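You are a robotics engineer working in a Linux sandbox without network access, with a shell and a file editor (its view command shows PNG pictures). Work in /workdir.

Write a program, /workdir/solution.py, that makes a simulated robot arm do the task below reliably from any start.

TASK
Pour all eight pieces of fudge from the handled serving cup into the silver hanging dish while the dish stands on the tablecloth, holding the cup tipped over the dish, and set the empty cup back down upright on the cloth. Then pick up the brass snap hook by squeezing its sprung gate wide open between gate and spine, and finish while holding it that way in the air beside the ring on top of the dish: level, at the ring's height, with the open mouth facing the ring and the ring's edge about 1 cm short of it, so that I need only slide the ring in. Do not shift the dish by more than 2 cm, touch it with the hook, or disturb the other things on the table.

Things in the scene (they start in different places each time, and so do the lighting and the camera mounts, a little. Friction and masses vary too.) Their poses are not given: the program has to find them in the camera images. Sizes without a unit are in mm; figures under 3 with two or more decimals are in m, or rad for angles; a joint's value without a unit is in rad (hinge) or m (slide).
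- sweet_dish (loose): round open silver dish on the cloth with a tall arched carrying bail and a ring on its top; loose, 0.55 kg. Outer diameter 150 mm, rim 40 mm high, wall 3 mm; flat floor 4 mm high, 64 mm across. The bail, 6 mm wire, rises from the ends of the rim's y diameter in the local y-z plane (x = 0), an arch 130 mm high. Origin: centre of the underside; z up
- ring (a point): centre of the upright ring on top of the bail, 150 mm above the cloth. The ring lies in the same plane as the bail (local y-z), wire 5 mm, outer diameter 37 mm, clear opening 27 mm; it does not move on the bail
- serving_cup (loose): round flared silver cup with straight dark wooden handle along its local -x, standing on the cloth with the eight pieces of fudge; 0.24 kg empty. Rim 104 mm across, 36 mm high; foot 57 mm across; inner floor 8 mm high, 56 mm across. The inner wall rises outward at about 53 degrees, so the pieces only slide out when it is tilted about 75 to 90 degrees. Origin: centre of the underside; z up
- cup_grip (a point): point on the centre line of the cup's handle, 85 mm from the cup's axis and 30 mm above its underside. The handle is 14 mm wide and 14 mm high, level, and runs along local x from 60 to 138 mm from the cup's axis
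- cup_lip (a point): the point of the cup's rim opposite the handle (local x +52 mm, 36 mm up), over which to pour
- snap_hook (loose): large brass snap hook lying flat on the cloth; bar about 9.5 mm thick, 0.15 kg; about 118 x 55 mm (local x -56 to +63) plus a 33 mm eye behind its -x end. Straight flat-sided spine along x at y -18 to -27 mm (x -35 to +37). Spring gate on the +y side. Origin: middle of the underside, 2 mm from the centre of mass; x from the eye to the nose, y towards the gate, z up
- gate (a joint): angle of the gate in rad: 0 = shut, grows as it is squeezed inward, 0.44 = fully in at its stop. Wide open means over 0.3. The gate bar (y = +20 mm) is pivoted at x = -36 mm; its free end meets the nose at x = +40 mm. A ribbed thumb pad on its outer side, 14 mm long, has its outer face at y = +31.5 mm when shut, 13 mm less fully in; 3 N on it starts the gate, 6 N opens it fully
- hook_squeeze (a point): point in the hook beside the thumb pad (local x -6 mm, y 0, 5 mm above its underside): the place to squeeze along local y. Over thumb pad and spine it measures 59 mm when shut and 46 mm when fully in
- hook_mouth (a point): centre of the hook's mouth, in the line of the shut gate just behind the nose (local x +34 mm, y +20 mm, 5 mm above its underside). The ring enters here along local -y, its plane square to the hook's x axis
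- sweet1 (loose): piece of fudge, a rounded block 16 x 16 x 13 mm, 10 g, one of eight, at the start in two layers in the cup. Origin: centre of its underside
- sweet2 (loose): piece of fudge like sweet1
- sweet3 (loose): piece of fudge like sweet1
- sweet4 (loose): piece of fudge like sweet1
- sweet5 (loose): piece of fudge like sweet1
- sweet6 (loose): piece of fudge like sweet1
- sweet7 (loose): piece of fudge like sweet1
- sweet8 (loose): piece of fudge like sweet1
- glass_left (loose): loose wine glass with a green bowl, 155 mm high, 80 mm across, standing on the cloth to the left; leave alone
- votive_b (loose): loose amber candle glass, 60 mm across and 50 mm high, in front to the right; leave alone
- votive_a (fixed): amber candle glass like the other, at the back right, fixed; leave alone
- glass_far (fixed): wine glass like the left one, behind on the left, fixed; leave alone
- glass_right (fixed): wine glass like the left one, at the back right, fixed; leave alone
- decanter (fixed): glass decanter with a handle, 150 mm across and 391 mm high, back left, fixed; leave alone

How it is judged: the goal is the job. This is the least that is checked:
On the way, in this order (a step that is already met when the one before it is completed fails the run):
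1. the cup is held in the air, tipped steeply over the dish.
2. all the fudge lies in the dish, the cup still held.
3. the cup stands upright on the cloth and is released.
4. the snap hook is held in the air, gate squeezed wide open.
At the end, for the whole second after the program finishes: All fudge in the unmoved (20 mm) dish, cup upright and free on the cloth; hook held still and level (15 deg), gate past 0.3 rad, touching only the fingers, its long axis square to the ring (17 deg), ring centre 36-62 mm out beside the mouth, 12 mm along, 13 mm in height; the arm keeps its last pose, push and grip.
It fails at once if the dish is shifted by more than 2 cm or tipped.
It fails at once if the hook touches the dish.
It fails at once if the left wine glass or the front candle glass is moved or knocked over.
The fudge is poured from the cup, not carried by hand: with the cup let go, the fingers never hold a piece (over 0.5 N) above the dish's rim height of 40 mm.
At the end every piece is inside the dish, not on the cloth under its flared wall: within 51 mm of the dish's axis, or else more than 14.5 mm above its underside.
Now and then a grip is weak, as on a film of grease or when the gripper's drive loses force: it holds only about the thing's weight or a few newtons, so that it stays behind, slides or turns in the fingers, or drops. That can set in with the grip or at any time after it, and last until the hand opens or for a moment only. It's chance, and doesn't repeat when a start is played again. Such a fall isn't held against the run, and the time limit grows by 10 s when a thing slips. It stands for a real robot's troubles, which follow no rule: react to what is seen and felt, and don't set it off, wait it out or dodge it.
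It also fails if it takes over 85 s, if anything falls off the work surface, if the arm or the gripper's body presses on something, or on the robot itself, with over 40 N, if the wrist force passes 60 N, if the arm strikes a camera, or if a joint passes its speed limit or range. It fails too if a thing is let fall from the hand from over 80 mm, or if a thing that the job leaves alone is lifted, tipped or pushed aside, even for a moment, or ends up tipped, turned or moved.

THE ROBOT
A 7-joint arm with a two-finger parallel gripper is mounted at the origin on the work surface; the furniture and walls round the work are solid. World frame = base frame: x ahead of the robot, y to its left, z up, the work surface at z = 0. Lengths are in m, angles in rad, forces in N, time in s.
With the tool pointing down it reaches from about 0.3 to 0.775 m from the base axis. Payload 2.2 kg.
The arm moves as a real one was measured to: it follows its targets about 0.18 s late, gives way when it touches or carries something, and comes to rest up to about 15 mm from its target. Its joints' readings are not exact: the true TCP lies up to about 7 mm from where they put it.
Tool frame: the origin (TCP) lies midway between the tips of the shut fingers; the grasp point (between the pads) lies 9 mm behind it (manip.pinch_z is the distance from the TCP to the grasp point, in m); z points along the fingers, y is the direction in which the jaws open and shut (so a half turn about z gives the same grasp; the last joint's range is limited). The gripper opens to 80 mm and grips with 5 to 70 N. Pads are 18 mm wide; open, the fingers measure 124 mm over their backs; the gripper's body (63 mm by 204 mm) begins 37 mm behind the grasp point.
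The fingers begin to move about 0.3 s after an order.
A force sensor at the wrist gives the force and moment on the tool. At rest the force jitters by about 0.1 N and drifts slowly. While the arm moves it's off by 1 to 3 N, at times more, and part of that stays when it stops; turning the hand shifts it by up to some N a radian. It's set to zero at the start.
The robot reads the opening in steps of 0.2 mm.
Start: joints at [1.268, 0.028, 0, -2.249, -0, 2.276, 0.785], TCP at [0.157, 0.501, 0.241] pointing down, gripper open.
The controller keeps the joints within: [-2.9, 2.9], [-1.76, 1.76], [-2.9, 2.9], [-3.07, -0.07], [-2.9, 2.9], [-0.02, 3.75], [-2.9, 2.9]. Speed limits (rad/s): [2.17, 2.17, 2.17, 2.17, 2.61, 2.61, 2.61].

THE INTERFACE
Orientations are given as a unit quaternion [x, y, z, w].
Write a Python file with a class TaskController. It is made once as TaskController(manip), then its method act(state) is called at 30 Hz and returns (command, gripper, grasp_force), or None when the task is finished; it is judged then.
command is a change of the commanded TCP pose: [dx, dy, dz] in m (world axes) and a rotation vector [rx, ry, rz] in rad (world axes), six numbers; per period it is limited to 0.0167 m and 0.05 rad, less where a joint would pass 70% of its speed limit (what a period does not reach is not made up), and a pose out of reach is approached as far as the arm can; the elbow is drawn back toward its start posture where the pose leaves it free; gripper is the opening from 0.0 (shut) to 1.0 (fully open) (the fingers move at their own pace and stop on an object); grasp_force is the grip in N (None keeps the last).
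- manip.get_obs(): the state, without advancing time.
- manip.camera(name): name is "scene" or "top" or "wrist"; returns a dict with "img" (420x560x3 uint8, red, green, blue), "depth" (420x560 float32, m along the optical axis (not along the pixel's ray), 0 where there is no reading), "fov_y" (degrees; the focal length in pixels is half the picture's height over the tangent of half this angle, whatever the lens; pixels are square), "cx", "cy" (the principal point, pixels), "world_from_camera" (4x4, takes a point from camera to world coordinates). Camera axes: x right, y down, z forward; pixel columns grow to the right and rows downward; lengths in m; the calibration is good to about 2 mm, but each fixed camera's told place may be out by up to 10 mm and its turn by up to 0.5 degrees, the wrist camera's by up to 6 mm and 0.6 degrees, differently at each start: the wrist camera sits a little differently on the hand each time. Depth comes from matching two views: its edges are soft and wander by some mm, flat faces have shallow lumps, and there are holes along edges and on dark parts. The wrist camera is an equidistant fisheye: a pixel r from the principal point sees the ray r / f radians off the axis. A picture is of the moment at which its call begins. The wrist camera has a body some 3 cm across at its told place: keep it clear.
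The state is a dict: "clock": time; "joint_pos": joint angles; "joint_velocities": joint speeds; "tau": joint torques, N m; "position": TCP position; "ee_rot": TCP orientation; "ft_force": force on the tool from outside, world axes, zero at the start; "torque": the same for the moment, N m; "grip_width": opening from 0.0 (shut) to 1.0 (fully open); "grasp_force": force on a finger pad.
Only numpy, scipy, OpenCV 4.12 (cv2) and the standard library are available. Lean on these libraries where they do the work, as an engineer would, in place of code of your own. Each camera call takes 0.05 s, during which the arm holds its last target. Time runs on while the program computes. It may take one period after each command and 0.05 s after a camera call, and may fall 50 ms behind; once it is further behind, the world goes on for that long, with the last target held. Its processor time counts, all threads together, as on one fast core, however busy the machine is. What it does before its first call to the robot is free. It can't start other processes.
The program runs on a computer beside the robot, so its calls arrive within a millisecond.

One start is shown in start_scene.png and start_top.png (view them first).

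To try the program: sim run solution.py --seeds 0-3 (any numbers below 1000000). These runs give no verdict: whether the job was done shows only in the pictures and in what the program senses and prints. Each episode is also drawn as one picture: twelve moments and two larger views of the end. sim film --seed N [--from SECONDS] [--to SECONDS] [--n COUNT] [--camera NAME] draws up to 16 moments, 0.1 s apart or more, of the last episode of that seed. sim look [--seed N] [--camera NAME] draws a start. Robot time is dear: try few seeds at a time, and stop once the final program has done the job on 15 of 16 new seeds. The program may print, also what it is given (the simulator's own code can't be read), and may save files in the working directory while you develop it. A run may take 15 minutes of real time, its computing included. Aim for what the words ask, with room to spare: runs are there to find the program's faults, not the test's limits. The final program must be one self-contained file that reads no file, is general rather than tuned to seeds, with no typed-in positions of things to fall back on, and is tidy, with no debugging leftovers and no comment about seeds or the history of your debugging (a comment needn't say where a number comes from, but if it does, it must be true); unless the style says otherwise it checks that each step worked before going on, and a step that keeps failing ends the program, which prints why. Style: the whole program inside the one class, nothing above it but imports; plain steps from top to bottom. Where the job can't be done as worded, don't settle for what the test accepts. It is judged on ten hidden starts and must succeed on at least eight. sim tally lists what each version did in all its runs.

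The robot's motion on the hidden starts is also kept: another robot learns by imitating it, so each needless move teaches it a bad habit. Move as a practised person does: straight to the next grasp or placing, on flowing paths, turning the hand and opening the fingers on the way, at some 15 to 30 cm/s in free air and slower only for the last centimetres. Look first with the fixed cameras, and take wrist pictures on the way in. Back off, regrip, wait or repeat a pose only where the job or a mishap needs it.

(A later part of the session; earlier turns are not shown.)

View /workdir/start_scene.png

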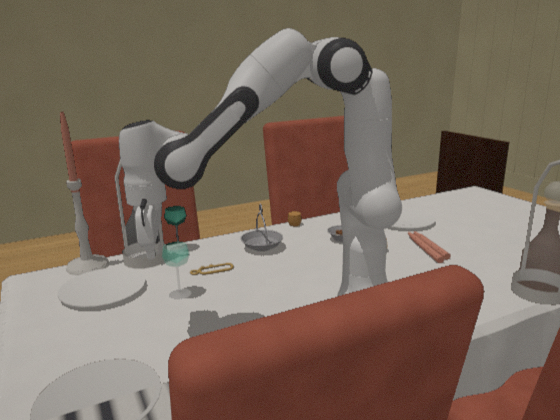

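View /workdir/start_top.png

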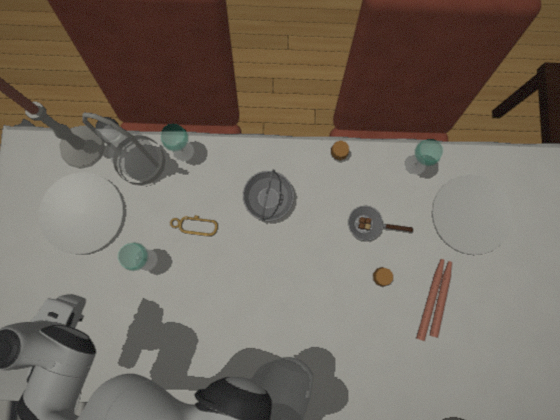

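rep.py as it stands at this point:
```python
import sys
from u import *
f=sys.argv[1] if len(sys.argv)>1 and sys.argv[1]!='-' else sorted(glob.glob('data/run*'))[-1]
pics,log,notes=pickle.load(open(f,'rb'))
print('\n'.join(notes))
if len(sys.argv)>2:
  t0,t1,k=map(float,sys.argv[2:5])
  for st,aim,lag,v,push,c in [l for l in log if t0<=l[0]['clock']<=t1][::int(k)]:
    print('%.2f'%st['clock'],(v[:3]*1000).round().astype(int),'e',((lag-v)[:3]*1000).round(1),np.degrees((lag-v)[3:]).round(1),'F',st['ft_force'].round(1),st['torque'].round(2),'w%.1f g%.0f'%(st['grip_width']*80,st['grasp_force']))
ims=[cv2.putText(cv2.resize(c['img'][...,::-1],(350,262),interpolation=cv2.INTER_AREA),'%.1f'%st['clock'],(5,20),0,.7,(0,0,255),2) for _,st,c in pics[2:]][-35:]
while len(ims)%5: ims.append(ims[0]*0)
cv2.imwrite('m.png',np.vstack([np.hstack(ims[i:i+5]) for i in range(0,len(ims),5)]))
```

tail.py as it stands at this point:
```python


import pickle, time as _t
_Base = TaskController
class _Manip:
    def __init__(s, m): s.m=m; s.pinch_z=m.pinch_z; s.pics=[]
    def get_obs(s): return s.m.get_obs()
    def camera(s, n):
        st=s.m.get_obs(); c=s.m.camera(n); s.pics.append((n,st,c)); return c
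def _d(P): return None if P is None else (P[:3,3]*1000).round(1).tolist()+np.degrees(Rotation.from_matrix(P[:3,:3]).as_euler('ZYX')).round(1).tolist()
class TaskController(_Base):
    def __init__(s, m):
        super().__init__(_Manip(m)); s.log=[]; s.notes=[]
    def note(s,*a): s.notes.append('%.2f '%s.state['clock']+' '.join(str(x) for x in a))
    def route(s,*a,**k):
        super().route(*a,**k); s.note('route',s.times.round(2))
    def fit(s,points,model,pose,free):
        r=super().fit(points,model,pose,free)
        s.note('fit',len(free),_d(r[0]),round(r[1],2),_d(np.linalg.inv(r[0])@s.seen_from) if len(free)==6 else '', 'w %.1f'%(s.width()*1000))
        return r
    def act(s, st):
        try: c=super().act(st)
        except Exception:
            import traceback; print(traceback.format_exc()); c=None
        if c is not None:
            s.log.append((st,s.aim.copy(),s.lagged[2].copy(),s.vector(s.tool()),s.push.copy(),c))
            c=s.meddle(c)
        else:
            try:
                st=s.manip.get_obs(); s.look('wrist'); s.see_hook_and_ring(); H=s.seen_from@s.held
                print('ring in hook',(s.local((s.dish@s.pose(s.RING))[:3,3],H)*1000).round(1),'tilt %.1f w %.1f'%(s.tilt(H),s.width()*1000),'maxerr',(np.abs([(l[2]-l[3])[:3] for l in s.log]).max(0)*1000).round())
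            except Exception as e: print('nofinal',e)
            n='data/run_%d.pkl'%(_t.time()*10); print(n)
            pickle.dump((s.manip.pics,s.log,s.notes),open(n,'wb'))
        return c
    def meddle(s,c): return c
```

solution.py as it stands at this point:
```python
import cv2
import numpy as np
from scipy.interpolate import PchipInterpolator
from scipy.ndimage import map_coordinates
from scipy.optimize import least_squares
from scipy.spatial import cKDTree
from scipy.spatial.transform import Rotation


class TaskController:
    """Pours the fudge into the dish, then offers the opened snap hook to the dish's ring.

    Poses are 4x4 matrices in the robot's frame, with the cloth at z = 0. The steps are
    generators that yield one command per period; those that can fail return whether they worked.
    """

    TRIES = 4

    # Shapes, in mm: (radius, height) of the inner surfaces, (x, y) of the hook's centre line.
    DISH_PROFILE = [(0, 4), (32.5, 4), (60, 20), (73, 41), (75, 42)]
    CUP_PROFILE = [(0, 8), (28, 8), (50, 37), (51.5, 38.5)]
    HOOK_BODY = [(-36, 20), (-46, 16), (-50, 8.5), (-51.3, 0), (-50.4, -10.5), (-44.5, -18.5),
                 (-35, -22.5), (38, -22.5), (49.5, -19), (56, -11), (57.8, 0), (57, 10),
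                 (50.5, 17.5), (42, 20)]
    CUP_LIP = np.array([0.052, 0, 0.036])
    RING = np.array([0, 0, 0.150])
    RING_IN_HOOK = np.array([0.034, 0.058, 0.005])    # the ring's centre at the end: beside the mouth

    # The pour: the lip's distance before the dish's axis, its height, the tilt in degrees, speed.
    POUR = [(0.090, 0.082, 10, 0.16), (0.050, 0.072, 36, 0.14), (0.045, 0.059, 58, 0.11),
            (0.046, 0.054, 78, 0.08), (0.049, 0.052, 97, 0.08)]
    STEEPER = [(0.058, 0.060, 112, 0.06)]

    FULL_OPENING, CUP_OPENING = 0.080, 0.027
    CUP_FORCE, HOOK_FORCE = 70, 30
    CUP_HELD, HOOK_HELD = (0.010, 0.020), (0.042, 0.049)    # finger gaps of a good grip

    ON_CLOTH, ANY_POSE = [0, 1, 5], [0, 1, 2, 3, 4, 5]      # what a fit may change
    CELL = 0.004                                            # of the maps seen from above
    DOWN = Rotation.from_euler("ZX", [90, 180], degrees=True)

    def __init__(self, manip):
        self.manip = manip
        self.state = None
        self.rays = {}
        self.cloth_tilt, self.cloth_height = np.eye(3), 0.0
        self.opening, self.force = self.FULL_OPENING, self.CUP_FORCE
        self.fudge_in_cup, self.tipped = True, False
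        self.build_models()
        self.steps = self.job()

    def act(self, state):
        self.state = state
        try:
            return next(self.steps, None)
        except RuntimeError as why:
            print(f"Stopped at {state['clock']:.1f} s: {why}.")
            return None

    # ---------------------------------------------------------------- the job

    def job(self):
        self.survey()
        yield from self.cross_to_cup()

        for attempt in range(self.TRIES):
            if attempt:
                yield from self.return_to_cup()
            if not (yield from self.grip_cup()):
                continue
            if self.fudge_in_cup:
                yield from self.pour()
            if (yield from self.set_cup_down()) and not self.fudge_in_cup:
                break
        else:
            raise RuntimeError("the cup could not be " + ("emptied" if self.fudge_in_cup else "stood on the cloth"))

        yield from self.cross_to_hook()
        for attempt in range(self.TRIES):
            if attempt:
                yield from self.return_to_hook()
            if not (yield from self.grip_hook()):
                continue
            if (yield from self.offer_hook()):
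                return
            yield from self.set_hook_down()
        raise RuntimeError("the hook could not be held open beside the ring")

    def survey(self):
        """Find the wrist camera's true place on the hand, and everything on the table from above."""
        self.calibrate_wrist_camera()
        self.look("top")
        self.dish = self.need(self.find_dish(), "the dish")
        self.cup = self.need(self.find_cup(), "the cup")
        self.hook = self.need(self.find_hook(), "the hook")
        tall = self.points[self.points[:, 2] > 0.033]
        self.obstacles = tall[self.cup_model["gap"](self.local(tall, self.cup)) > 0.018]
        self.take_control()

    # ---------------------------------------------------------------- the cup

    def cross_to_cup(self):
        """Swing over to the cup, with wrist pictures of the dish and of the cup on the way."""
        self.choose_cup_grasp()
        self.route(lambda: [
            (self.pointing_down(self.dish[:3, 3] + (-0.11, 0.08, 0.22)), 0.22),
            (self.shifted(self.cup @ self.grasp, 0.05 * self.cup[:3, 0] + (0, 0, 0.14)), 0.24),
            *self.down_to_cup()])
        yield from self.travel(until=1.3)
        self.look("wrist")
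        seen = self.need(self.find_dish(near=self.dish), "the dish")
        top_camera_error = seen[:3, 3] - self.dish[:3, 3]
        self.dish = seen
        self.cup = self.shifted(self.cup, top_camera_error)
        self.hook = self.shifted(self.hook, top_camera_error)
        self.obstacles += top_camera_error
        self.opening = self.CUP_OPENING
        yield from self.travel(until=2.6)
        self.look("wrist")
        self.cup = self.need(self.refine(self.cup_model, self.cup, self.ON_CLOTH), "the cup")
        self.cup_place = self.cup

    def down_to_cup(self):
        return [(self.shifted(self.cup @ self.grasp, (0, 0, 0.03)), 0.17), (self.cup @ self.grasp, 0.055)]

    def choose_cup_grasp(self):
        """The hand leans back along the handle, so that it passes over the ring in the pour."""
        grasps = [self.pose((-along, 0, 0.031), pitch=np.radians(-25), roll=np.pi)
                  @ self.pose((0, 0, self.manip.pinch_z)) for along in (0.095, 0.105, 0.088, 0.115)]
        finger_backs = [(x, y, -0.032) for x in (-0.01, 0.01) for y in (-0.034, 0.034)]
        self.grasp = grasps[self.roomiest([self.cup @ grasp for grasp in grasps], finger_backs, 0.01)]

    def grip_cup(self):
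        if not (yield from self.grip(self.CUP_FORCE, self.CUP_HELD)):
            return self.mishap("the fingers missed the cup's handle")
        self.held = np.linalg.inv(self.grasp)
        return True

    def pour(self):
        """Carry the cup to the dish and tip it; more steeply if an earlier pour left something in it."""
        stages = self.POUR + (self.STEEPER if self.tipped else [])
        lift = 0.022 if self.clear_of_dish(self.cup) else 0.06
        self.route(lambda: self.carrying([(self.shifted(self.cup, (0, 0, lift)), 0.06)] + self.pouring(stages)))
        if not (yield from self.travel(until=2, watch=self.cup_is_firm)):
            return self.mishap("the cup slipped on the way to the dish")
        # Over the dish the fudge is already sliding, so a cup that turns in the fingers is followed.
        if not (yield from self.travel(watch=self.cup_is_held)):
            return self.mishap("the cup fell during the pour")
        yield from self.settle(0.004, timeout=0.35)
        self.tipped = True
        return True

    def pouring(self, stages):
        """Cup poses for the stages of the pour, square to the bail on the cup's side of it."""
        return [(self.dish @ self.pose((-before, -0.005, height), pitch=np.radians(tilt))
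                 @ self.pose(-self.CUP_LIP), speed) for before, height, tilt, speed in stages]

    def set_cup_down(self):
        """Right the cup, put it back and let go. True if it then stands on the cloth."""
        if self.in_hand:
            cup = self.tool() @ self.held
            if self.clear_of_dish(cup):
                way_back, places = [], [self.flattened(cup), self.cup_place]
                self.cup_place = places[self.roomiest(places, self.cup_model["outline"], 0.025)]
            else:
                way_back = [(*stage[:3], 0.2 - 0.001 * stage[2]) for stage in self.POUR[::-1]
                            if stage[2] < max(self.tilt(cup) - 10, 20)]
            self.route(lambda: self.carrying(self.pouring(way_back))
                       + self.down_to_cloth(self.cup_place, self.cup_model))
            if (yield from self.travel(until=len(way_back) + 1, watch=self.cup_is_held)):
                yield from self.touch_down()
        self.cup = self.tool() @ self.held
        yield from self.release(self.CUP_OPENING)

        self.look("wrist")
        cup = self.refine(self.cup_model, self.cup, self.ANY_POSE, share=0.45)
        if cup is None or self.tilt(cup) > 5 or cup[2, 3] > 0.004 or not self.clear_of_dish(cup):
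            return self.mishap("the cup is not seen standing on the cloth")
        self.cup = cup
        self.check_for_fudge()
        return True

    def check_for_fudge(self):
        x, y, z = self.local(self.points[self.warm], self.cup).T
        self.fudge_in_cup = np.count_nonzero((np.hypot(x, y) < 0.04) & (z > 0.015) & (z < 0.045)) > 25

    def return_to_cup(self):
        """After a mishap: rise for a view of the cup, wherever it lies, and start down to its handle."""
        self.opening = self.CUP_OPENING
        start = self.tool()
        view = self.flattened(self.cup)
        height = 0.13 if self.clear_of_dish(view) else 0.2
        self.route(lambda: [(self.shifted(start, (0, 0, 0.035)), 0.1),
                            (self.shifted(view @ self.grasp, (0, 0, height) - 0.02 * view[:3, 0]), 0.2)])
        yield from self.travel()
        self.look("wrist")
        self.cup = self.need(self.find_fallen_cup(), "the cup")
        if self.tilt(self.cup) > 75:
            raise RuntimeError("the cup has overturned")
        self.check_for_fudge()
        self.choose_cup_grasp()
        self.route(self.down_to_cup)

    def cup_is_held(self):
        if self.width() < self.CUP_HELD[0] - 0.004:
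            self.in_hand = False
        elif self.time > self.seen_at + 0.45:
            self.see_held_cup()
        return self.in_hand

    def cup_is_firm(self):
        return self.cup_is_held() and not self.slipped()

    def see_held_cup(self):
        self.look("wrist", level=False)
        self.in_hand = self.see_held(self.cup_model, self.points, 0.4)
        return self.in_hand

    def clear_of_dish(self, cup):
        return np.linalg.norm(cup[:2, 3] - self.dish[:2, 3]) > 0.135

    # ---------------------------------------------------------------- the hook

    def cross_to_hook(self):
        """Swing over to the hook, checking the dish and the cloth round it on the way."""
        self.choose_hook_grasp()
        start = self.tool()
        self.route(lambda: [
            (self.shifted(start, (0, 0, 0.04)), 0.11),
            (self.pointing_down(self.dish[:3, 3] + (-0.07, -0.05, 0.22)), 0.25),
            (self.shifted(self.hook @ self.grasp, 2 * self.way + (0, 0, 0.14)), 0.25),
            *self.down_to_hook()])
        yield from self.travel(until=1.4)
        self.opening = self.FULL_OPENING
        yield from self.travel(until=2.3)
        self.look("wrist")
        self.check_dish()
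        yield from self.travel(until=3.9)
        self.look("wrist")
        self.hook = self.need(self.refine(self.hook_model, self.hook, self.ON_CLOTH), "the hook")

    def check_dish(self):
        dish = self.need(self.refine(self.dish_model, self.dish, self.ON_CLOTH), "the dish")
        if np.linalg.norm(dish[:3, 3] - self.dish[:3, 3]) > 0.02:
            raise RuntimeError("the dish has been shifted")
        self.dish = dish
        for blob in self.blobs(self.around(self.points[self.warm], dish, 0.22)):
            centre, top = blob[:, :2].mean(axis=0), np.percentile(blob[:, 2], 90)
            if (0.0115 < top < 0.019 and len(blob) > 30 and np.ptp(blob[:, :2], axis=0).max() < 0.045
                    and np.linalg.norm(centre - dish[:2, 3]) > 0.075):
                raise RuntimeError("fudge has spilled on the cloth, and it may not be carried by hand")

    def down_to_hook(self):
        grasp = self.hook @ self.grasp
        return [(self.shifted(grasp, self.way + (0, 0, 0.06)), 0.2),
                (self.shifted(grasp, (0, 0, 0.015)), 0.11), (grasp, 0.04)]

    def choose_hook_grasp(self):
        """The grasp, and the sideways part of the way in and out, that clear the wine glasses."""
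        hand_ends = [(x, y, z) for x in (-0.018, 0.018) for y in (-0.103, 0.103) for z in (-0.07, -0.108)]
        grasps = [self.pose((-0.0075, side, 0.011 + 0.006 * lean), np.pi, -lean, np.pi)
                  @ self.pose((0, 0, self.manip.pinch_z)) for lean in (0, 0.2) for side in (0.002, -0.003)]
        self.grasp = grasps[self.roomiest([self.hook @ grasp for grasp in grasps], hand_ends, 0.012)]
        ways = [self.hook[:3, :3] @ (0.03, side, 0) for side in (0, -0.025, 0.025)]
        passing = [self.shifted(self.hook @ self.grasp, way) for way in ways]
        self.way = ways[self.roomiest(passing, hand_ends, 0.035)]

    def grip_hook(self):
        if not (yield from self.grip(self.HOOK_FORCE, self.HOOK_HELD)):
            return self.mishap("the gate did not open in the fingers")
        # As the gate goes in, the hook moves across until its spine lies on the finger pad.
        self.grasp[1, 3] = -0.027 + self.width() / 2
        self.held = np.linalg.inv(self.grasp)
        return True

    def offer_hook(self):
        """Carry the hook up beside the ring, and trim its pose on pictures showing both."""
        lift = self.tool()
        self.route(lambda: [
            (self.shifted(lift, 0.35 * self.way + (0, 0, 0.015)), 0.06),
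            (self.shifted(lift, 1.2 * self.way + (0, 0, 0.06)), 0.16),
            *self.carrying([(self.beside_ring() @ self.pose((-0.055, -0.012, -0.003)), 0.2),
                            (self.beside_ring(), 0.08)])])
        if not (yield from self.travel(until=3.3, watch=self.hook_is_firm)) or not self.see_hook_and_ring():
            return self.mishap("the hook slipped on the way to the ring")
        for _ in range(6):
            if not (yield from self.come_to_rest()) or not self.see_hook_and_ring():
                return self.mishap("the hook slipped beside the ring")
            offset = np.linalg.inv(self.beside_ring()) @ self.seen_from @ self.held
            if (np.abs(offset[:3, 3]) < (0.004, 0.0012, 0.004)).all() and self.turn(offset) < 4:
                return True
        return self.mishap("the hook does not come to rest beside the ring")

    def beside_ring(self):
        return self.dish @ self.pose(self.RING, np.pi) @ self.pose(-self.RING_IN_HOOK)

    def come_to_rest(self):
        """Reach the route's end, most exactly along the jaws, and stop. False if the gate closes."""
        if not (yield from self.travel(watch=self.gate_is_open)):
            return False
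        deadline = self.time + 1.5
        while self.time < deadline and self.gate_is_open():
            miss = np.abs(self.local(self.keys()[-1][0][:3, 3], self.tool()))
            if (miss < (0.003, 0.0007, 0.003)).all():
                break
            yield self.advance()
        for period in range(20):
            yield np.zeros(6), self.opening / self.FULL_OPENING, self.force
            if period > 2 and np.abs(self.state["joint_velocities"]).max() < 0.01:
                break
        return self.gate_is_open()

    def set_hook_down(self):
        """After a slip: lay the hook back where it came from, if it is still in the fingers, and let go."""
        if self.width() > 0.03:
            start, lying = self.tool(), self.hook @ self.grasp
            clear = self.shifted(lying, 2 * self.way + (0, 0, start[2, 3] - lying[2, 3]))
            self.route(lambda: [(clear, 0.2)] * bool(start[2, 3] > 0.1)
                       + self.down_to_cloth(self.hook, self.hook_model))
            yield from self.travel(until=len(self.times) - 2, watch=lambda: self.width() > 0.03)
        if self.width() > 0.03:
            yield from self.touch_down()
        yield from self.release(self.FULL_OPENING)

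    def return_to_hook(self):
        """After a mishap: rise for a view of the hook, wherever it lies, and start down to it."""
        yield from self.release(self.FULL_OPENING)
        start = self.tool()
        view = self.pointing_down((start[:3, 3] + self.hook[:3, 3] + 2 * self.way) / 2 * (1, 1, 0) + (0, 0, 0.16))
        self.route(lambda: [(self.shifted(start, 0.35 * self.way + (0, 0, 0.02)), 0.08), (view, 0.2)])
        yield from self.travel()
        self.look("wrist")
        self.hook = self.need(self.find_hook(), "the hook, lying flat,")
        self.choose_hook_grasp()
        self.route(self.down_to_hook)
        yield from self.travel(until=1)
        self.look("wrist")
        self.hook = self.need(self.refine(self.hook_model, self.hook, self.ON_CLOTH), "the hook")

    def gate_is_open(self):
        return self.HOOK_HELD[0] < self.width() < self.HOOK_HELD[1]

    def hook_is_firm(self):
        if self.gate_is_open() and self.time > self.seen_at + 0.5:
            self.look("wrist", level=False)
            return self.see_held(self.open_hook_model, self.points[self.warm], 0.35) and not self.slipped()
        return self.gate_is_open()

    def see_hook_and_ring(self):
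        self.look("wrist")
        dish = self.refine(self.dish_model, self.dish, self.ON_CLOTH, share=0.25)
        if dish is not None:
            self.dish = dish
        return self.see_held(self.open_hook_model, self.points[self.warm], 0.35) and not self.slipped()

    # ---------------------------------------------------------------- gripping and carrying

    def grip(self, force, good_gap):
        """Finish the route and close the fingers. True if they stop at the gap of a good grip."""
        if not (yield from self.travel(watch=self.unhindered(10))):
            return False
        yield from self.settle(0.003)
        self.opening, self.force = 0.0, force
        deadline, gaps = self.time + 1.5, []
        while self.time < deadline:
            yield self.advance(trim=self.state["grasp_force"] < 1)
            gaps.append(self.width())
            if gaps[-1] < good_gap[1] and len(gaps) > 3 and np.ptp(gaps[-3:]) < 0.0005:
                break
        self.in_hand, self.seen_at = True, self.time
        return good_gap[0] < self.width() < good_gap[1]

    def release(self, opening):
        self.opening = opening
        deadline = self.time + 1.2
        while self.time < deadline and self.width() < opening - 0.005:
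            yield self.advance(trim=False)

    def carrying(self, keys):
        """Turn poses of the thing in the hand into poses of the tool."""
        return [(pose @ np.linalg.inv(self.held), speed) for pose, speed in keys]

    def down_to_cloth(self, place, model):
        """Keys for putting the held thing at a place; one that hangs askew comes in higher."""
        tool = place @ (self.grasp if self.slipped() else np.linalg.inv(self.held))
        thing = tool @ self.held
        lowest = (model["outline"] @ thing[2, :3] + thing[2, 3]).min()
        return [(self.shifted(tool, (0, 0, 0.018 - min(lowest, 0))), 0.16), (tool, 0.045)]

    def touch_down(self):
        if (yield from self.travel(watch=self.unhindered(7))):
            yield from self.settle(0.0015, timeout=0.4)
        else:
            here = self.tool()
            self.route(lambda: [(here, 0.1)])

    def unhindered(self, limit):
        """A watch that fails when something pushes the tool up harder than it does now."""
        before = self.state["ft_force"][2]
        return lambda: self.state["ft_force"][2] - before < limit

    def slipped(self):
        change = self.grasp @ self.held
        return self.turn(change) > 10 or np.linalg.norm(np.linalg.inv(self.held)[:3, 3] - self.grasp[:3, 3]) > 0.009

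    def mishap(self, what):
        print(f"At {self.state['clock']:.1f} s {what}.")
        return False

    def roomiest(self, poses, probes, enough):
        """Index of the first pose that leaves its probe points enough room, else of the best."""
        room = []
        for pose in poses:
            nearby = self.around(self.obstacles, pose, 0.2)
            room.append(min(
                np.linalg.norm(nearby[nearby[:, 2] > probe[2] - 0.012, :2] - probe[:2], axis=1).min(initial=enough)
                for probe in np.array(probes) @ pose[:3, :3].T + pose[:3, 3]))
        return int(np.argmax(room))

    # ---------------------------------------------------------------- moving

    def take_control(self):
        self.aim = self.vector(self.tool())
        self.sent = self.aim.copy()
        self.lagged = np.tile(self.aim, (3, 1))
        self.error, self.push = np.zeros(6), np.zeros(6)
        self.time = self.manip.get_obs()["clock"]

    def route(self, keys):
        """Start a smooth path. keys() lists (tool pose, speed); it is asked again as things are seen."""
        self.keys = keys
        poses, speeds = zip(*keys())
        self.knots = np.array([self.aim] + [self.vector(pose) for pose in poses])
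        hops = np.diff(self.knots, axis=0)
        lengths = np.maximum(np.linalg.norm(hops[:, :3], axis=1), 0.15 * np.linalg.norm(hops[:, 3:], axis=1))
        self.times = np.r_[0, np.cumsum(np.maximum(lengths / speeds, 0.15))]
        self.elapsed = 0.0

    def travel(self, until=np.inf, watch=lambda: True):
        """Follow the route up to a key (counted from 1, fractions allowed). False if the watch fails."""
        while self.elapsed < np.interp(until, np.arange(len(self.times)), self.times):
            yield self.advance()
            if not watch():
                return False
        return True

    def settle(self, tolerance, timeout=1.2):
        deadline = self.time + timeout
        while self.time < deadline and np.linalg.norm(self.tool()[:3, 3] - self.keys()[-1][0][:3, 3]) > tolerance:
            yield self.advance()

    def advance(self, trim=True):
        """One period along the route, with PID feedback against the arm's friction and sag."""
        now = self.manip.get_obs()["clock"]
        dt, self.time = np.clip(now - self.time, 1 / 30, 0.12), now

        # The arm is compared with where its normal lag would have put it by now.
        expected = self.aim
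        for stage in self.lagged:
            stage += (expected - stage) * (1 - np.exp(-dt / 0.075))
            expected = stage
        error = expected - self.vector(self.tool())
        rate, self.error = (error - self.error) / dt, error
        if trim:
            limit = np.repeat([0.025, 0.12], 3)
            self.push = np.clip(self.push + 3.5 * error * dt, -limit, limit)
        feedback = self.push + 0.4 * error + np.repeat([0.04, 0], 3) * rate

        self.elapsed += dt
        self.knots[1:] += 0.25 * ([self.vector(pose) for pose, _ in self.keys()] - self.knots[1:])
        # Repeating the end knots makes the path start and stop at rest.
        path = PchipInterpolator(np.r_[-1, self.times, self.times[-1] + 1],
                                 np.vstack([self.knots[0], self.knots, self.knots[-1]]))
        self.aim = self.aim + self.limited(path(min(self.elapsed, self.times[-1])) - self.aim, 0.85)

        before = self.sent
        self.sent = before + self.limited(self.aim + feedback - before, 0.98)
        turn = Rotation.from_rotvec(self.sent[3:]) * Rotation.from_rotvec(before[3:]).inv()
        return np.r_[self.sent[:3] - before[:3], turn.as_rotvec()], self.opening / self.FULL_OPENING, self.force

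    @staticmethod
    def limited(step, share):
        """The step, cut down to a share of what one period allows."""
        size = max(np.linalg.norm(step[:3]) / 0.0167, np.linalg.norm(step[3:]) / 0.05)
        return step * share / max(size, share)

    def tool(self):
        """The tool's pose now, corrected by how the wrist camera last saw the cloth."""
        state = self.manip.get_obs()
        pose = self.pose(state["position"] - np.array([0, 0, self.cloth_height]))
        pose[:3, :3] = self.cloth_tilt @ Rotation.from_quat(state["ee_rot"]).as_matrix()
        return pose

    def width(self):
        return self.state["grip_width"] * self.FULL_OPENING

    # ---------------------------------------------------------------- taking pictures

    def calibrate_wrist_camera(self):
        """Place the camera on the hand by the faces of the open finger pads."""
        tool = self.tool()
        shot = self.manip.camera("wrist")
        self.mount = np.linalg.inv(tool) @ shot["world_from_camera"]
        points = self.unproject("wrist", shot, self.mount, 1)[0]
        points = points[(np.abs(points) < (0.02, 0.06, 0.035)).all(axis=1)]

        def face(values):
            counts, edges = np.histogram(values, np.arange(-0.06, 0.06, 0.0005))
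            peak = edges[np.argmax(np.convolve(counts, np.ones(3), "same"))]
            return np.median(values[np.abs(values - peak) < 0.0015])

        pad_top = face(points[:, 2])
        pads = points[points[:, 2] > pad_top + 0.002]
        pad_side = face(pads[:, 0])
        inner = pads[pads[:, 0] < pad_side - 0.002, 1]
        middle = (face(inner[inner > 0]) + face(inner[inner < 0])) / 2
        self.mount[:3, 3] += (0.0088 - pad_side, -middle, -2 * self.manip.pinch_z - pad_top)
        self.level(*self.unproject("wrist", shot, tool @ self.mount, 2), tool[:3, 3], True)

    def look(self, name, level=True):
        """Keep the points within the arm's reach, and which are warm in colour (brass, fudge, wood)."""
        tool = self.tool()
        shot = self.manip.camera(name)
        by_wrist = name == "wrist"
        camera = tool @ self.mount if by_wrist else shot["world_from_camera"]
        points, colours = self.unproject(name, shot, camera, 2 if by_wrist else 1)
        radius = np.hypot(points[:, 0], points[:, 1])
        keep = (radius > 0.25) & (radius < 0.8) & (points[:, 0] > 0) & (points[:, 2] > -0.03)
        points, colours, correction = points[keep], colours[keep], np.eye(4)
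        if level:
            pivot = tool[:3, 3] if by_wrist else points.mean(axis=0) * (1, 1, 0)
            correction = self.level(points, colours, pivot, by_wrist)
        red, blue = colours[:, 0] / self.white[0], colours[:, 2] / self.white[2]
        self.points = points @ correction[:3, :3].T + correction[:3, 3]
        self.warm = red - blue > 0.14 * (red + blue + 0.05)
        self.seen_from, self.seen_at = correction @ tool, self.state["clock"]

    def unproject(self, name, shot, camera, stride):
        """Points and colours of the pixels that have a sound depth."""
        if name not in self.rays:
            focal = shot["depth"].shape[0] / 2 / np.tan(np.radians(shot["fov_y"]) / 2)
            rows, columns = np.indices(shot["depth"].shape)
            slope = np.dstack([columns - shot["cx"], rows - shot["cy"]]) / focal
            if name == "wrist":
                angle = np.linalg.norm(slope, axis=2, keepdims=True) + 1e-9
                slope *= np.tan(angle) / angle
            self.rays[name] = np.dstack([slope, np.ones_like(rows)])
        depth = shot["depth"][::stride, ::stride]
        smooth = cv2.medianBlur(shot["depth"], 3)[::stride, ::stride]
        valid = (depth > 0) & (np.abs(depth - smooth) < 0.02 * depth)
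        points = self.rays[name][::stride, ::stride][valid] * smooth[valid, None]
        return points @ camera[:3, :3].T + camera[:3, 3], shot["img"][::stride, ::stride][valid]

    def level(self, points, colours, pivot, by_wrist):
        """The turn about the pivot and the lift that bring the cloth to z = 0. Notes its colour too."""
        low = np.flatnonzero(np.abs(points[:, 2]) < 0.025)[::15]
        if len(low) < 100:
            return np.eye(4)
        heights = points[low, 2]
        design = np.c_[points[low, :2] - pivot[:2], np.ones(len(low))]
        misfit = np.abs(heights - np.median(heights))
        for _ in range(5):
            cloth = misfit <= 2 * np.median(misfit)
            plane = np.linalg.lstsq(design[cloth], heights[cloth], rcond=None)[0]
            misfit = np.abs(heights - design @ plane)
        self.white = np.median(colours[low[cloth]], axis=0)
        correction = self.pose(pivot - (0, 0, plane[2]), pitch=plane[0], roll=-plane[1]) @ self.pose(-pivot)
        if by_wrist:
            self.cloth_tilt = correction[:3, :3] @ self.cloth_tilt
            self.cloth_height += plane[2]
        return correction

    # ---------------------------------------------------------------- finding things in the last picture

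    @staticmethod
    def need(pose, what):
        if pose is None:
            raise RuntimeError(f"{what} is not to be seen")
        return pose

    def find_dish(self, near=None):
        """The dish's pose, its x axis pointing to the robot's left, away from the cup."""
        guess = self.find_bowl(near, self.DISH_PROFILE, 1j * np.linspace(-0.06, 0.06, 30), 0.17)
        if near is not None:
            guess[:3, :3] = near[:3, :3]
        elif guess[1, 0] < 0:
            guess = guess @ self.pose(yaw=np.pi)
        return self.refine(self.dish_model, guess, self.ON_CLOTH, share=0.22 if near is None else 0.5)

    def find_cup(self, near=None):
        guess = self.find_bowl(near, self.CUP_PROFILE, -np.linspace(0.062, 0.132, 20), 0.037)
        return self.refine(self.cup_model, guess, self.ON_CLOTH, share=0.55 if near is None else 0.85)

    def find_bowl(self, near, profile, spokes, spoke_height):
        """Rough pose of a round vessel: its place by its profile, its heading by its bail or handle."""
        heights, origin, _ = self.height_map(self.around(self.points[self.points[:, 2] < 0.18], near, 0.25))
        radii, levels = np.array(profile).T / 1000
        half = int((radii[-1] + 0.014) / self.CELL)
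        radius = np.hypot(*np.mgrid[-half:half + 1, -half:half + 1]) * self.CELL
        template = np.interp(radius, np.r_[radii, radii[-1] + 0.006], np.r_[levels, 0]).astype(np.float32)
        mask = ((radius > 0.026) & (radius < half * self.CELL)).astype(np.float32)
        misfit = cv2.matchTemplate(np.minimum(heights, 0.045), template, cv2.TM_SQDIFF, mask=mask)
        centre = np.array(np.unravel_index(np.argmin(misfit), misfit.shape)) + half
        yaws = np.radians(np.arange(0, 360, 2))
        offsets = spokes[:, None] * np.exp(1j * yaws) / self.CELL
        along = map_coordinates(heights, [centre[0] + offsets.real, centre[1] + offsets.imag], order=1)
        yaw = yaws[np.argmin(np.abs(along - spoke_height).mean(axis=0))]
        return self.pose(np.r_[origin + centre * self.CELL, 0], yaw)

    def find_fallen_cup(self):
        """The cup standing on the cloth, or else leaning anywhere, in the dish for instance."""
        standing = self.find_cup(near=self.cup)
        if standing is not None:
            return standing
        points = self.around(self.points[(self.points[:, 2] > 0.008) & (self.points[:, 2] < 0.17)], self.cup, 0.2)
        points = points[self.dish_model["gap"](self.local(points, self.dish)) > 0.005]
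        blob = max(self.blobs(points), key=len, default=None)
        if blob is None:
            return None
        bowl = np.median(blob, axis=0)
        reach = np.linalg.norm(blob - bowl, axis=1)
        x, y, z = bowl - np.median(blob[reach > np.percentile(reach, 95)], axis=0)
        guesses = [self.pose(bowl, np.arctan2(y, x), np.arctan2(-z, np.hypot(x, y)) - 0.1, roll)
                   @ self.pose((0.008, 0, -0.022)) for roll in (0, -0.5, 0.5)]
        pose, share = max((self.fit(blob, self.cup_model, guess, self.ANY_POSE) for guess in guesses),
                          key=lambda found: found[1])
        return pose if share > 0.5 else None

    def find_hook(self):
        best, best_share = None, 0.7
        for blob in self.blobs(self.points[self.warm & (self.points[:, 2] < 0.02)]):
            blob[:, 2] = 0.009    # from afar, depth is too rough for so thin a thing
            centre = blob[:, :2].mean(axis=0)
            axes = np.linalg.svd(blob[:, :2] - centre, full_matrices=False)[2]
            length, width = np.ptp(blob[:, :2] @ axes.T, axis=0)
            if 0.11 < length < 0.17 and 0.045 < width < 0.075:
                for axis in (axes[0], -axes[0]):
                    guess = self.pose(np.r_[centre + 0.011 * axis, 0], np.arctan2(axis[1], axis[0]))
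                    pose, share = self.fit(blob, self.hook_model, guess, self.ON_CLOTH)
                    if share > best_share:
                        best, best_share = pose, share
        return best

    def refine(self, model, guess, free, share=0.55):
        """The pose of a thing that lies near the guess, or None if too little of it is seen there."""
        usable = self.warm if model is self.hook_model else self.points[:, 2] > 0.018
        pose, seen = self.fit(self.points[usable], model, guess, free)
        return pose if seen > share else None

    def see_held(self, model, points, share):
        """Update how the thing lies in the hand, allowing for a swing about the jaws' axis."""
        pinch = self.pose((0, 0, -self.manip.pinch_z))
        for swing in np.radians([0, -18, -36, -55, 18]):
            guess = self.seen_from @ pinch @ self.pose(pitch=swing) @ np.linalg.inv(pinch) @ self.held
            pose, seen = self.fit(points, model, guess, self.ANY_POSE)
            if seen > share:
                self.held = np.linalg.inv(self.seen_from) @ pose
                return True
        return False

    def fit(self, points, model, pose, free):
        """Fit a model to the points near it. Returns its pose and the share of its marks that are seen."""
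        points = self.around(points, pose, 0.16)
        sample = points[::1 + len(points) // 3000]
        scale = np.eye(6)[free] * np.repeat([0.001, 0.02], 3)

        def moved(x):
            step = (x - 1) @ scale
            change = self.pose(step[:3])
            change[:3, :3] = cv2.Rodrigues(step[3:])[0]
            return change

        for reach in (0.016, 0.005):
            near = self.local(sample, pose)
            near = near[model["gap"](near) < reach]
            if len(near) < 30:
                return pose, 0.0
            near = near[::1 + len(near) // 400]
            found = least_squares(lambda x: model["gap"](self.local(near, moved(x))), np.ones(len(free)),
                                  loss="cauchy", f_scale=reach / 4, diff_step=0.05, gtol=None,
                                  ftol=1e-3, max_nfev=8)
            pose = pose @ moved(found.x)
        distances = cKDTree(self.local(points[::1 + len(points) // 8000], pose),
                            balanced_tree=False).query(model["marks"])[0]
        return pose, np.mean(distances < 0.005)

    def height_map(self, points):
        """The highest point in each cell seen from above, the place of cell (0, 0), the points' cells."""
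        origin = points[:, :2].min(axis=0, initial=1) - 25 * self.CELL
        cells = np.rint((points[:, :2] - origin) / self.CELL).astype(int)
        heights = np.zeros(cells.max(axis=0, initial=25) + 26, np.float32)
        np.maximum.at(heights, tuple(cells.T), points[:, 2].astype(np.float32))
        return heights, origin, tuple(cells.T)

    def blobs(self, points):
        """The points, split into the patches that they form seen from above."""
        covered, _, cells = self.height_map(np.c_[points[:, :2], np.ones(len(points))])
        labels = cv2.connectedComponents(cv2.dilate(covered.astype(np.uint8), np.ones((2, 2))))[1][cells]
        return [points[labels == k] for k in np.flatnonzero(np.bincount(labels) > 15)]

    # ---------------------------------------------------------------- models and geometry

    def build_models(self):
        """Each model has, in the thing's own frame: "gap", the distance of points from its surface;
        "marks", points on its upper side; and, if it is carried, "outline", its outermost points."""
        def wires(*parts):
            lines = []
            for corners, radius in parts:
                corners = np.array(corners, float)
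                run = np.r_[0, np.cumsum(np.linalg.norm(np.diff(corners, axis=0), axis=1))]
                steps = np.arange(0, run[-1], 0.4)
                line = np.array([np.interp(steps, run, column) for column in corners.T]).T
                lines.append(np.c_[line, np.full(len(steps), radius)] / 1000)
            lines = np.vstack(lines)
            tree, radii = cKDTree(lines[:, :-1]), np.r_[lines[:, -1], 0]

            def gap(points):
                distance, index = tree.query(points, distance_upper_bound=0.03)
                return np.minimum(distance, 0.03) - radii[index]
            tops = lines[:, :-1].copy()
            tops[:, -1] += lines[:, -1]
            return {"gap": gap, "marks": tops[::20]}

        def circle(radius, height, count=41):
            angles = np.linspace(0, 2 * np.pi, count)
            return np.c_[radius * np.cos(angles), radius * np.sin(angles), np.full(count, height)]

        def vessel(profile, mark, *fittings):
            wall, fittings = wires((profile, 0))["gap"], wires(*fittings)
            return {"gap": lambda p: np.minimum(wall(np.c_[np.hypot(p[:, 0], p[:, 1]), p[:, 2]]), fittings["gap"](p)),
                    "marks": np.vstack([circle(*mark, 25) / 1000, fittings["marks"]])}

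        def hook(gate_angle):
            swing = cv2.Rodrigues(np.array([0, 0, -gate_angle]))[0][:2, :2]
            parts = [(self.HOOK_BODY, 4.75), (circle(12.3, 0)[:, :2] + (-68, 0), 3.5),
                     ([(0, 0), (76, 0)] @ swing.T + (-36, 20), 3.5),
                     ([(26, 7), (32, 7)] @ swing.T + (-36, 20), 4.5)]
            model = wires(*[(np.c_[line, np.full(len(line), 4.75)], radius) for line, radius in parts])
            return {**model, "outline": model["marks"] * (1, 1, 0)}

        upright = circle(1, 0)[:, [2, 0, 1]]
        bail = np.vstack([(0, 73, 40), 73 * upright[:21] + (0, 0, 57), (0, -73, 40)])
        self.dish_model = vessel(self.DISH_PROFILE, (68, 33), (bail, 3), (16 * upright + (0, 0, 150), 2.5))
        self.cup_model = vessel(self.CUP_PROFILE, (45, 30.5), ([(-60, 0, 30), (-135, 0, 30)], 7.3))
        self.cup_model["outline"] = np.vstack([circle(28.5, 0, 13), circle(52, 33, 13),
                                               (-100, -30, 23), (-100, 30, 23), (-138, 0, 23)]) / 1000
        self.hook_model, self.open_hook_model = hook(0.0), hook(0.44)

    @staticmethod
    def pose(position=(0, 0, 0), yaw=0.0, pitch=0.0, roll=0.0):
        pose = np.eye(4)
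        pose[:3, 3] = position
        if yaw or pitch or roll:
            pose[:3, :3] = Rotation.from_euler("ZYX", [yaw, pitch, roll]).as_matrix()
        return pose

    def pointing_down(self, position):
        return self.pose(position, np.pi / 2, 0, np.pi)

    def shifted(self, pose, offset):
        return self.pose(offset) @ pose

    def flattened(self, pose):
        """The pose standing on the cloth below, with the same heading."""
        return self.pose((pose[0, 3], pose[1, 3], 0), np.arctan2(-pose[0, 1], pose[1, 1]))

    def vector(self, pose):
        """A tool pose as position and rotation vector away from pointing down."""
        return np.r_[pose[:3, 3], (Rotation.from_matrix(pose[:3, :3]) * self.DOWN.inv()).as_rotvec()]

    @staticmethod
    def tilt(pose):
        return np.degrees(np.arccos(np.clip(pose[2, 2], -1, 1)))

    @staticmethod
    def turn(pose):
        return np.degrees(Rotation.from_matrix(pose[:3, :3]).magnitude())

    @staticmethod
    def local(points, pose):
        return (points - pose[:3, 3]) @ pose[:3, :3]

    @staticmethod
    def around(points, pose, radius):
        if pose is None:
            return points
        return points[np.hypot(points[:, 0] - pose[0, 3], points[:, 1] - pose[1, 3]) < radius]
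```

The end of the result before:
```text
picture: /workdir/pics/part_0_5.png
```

```bash
cd /workdir; python3 - <<'E'
exec(open('ed.py').read())
rep("return [(self.shifted(tool, (0, 0, 0.018 - min(lowest, 0))), 0.16), (tool, 0.045)]",
"""return [(self.shifted(tool, (0, 0, 0.018 - min(lowest, 0))), 0.16),
                (self.shifted(tool, (0, 0, -0.0015)), 0.045)]""")
rep("yield from self.settle(0.0015, timeout=0.4)","yield from self.settle(0.003, timeout=0.25)")
save()
s=open('tail.py').read()
s=s.replace("    def meddle(s,c): return c\n","""    def pour(s):
        s.t0=getattr(s,'t0',{}); s.t0.setdefault('cup',s.state['clock']); return (yield from super().pour())
    def offer_hook(s):
        s.t0.setdefault('hook',s.state['clock']); return (yield from super().offer_hook())
    def meddle(s,c):
        for k,(dt,dur,mode) in list(FAULTS.items()):
            t=s.state['clock']-getattr(s,'t0',{}).get(k,1e9)-dt
            if t>0:
                if t>dur or c[1]>0: del FAULTS[k]; s.note('fault over')
                else: return (c[0],0.,5) if mode=='weak' else (c[0],.4 if k=='cup' else .9,c[2])
        return c
FAULTS={}
""")
open('tail.py','w').write(s)
E
cat > fault.sh <<'E'
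cat solution.py tail.py > dev_$1.py; echo "FAULTS=$2" >> dev_$1.py; sim run dev_$1.py --seeds $1
E
bash fault.sh 7 "{'cup':(0,99,'weak'),'hook':(0.8,99,'weak')}"; python3 rep.py
```

View /workdir/m.png

```text
seed 7: ran (35.01 s, 0.14 s of it while the program computed)
  peaks (forces smoothed over 0.04 s; joint_speed as a share of its limit): {'wrist_N': 4.79, 'joint_speed': 0.67}
  printed:
    At 7.0 s the cup slipped on the way to the dish.
    At 9.5 s the cup is not seen standing on the cloth.
    At 25.9 s the hook slipped on the way to the ring.
    ring in hook [35.5 57.7  5.4] tilt 0.1 w 45.8 maxerr [17. 15. 14.]
    data/run_17992236998.pkl
seed 7 drawn, picture: /workdir/pics/film_26_7.png
1 run
0.00 fit 3 [585.4, 46.6, 0.0, 80.1, 0.0, 0.0] 0.48  w 80.0
0.00 fit 3 [491.2, -222.0, 0.0, 86.8, 0.0, 0.0] 1.0  w 80.0
0.00 fit 3 [531.6, 267.3, 0.0, -102.4, 0.0, 0.0] 1.0  w 80.0
0.00 fit 3 [533.1, 285.0, 0.0, 78.0, 0.0, 0.0] 0.8  w 80.0
0.00 route [0.   2.24 3.88 4.59 5.14]
2.91 fit 3 [588.2, 45.5, 0.0, 80.3, 0.0, 0.0] 0.97  w 80.0
4.49 fit 3 [485.7, -226.1, 0.0, 87.5, 0.0, 0.0] 0.97  w 26.9
6.04 route [0.   0.37 1.35 1.92 2.44 3.1  3.72]
6.51 fit 6 [489.2, -230.9, 3.1, 88.1, 4.8, -0.2] 0.83 [-91.5, -0.1, 22.1, -0.5, -29.4, -180.0] w 13.8
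7.03 fit 6 [510.2, -202.5, 29.3, 86.7, 10.6, 5.3] 0.29 [-79.5, -2.1, 22.3, 1.2, -37.4, 174.7] w 13.8
7.03 fit 6 [516.2, -203.4, 10.1, 85.1, 21.6, 0.6] 0.94 [-88.9, 0.0, 24.6, -0.6, -48.3, -179.6] w 13.8
7.03 route [0.   0.54 2.  ]
7.54 fit 6 [498.7, -229.9, 13.9, 83.8, 30.0, 0.2] 0.91 [-88.4, 0.2, 25.6, -0.7, -54.6, -179.4] w 13.8
9.06 fault over
9.49 fit 6 [510.7, -231.1, -2.1, 76.9, 3.3, -21.1] 0.46 [-91.4, -0.1, 21.5, -0.7, -30.3, -156.6] w 22.6
9.49 route [0.   0.36 0.9 ]
10.41 fit 3 [484.5, -227.6, 0.0, 87.9, 0.0, 0.0] 1.0  w 26.9
10.41 route [0.   0.65 1.19]
12.32 route [0.   0.37 1.36 1.93 2.45 3.11 3.73]
12.79 fit 6 [486.5, -229.5, 4.0, 87.3, 0.9, -0.2] 0.74 [-90.5, -0.5, 23.9, 0.5, -25.7, 179.7] w 13.3
13.31 fit 6 [520.7, -186.9, 40.6, 85.8, 1.7, -0.4] 0.74 [-90.5, -0.2, 23.8, 0.2, -25.7, -179.7] w 13.3
13.79 fit 6 [567.9, -102.3, 54.9, 79.9, 7.7, -0.4] 0.77 [-90.6, -0.7, 24.0, 0.6, -25.6, -179.5] w 13.3
14.31 fit 6 [573.8, -67.5, 70.4, 80.8, 30.1, 0.1] 0.74 [-90.5, -0.6, 23.9, 0.5, -25.4, -179.8] w 13.3
14.79 fit 6 [564.7, -57.7, 82.0, 81.3, 51.1, 1.0] 0.74 [-90.6, 0.3, 23.8, -0.1, -25.2, -179.7] w 13.3
15.31 fit 6 [575.6, -51.1, 90.7, 79.5, 68.7, -0.6] 0.77 [-90.6, -0.1, 23.6, 0.2, -25.0, -179.6] w 13.3
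15.79 fit 6 [577.3, -42.5, 101.0, 80.3, 84.2, 0.5] 0.69 [-90.6, -0.5, 23.7, 0.5, -24.8, 179.9] w 13.3
16.44 route [0.   0.41 0.78 1.13 1.54 2.54 2.97]
16.48 fit 6 [586.3, -36.8, 109.1, -94.6, 82.4, -175.0] 0.71 [-90.6, -0.1, 23.7, 0.1, -24.6, -179.9] w 13.3
16.99 fit 6 [590.4, -49.3, 98.5, 77.4, 81.3, -1.8] 0.69 [-90.6, 0.3, 23.7, 0.1, -24.8, 179.9] w 13.3
17.51 fit 6 [568.9, -61.2, 75.8, 80.8, 51.6, 1.2] 0.74 [-90.6, 0.1, 23.8, 0.1, -25.2, -180.0] w 13.3
17.99 fit 6 [562.7, -72.2, 71.0, 80.1, 22.3, 0.7] 0.77 [-90.4, -0.0, 23.7, 0.2, -25.5, -179.8] w 13.3
18.51 fit 6 [536.9, -153.8, 39.1, 82.9, 5.4, 0.4] 0.74 [-90.5, -0.1, 24.0, 0.3, -25.4, -179.9] w 13.3
18.99 fit 6 [494.2, -218.5, 26.5, 86.6, 0.2, -0.6] 0.77 [-90.2, -0.1, 23.7, 0.2, -25.7, -179.8] w 13.3
20.14 fit 6 [487.2, -225.9, 0.6, 88.0, -0.2, -0.1] 0.77 [-90.6, -0.3, 23.8, 0.5, -25.8, 179.9] w 22.6
20.14 route [0.   0.38 1.78 2.71 3.14 3.63 4.01]
22.23 fit 3 [587.6, 45.1, 0.0, 80.9, 0.0, 0.0] 0.97  w 80.0
23.24 fit 3 [533.9, 265.8, 0.0, -101.9, 0.0, 0.0] 1.0  w 80.0
25.06 route [0.   0.29 0.61 1.21 1.92]
25.59 fit 6 [547.1, 257.1, 15.1, -99.0, 0.5, 0.9] 0.76 [-6.4, -4.0, 1.2, 176.3, 0.3, -179.8] w 45.8
25.91 route [0.   0.66 1.1 ]
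27.27 fault over
27.94 route [0.   0.31 1.01]
28.98 fit 3 [529.2, 265.2, 0.0, -105.4, 0.0, 0.0] 1.0  w 80.0
28.98 fit 3 [531.9, 282.4, 0.0, 74.0, 0.0, 0.0] 0.82  w 80.0
28.98 route [0.   0.49 0.98 1.36]
29.49 fit 3 [528.9, 265.8, 0.0, -105.4, 0.0, 0.0] 1.0  w 80.0
31.18 route [0.   0.29 0.62 1.21 1.92]
31.71 fit 6 [540.9, 257.4, 15.0, -103.2, 0.1, 1.2] 0.76 [-6.7, -3.9, 1.3, 176.9, -0.0, -179.6] w 45.8
32.26 fit 6 [531.7, 185.2, 114.0, -100.9, -0.5, 0.5] 0.76 [-6.8, -4.0, 1.3, 176.9, -0.1, -179.5] w 45.8
32.61 fit 3 [589.8, 46.1, 0.0, 81.1, 0.0, 0.0] 0.46  w 45.8
32.61 fit 6 [529.6, 137.4, 143.7, -99.2, 0.2, 0.0] 0.76 [-6.8, -3.9, 1.3, 177.0, -0.0, -179.5] w 45.8
33.49 fit 3 [589.0, 45.9, 0.0, 80.8, 0.0, 0.0] 0.65  w 45.8
33.49 fit 6 [537.6, 89.9, 144.6, -98.6, 0.1, -0.1] 0.76 [-6.7, -4.2, 1.4, 176.8, 0.0, -179.6] w 45.8
33.49 fit 3 [589.0, 45.9, 0.0, 81.2, 0.0, 0.0] 0.63  w 45.8
33.49 fit 6 [537.3, 89.8, 144.7, -98.7, 0.0, -0.1] 0.76 [-6.8, -3.9, 1.3, 176.9, -0.1, -179.6] w 45.8
```

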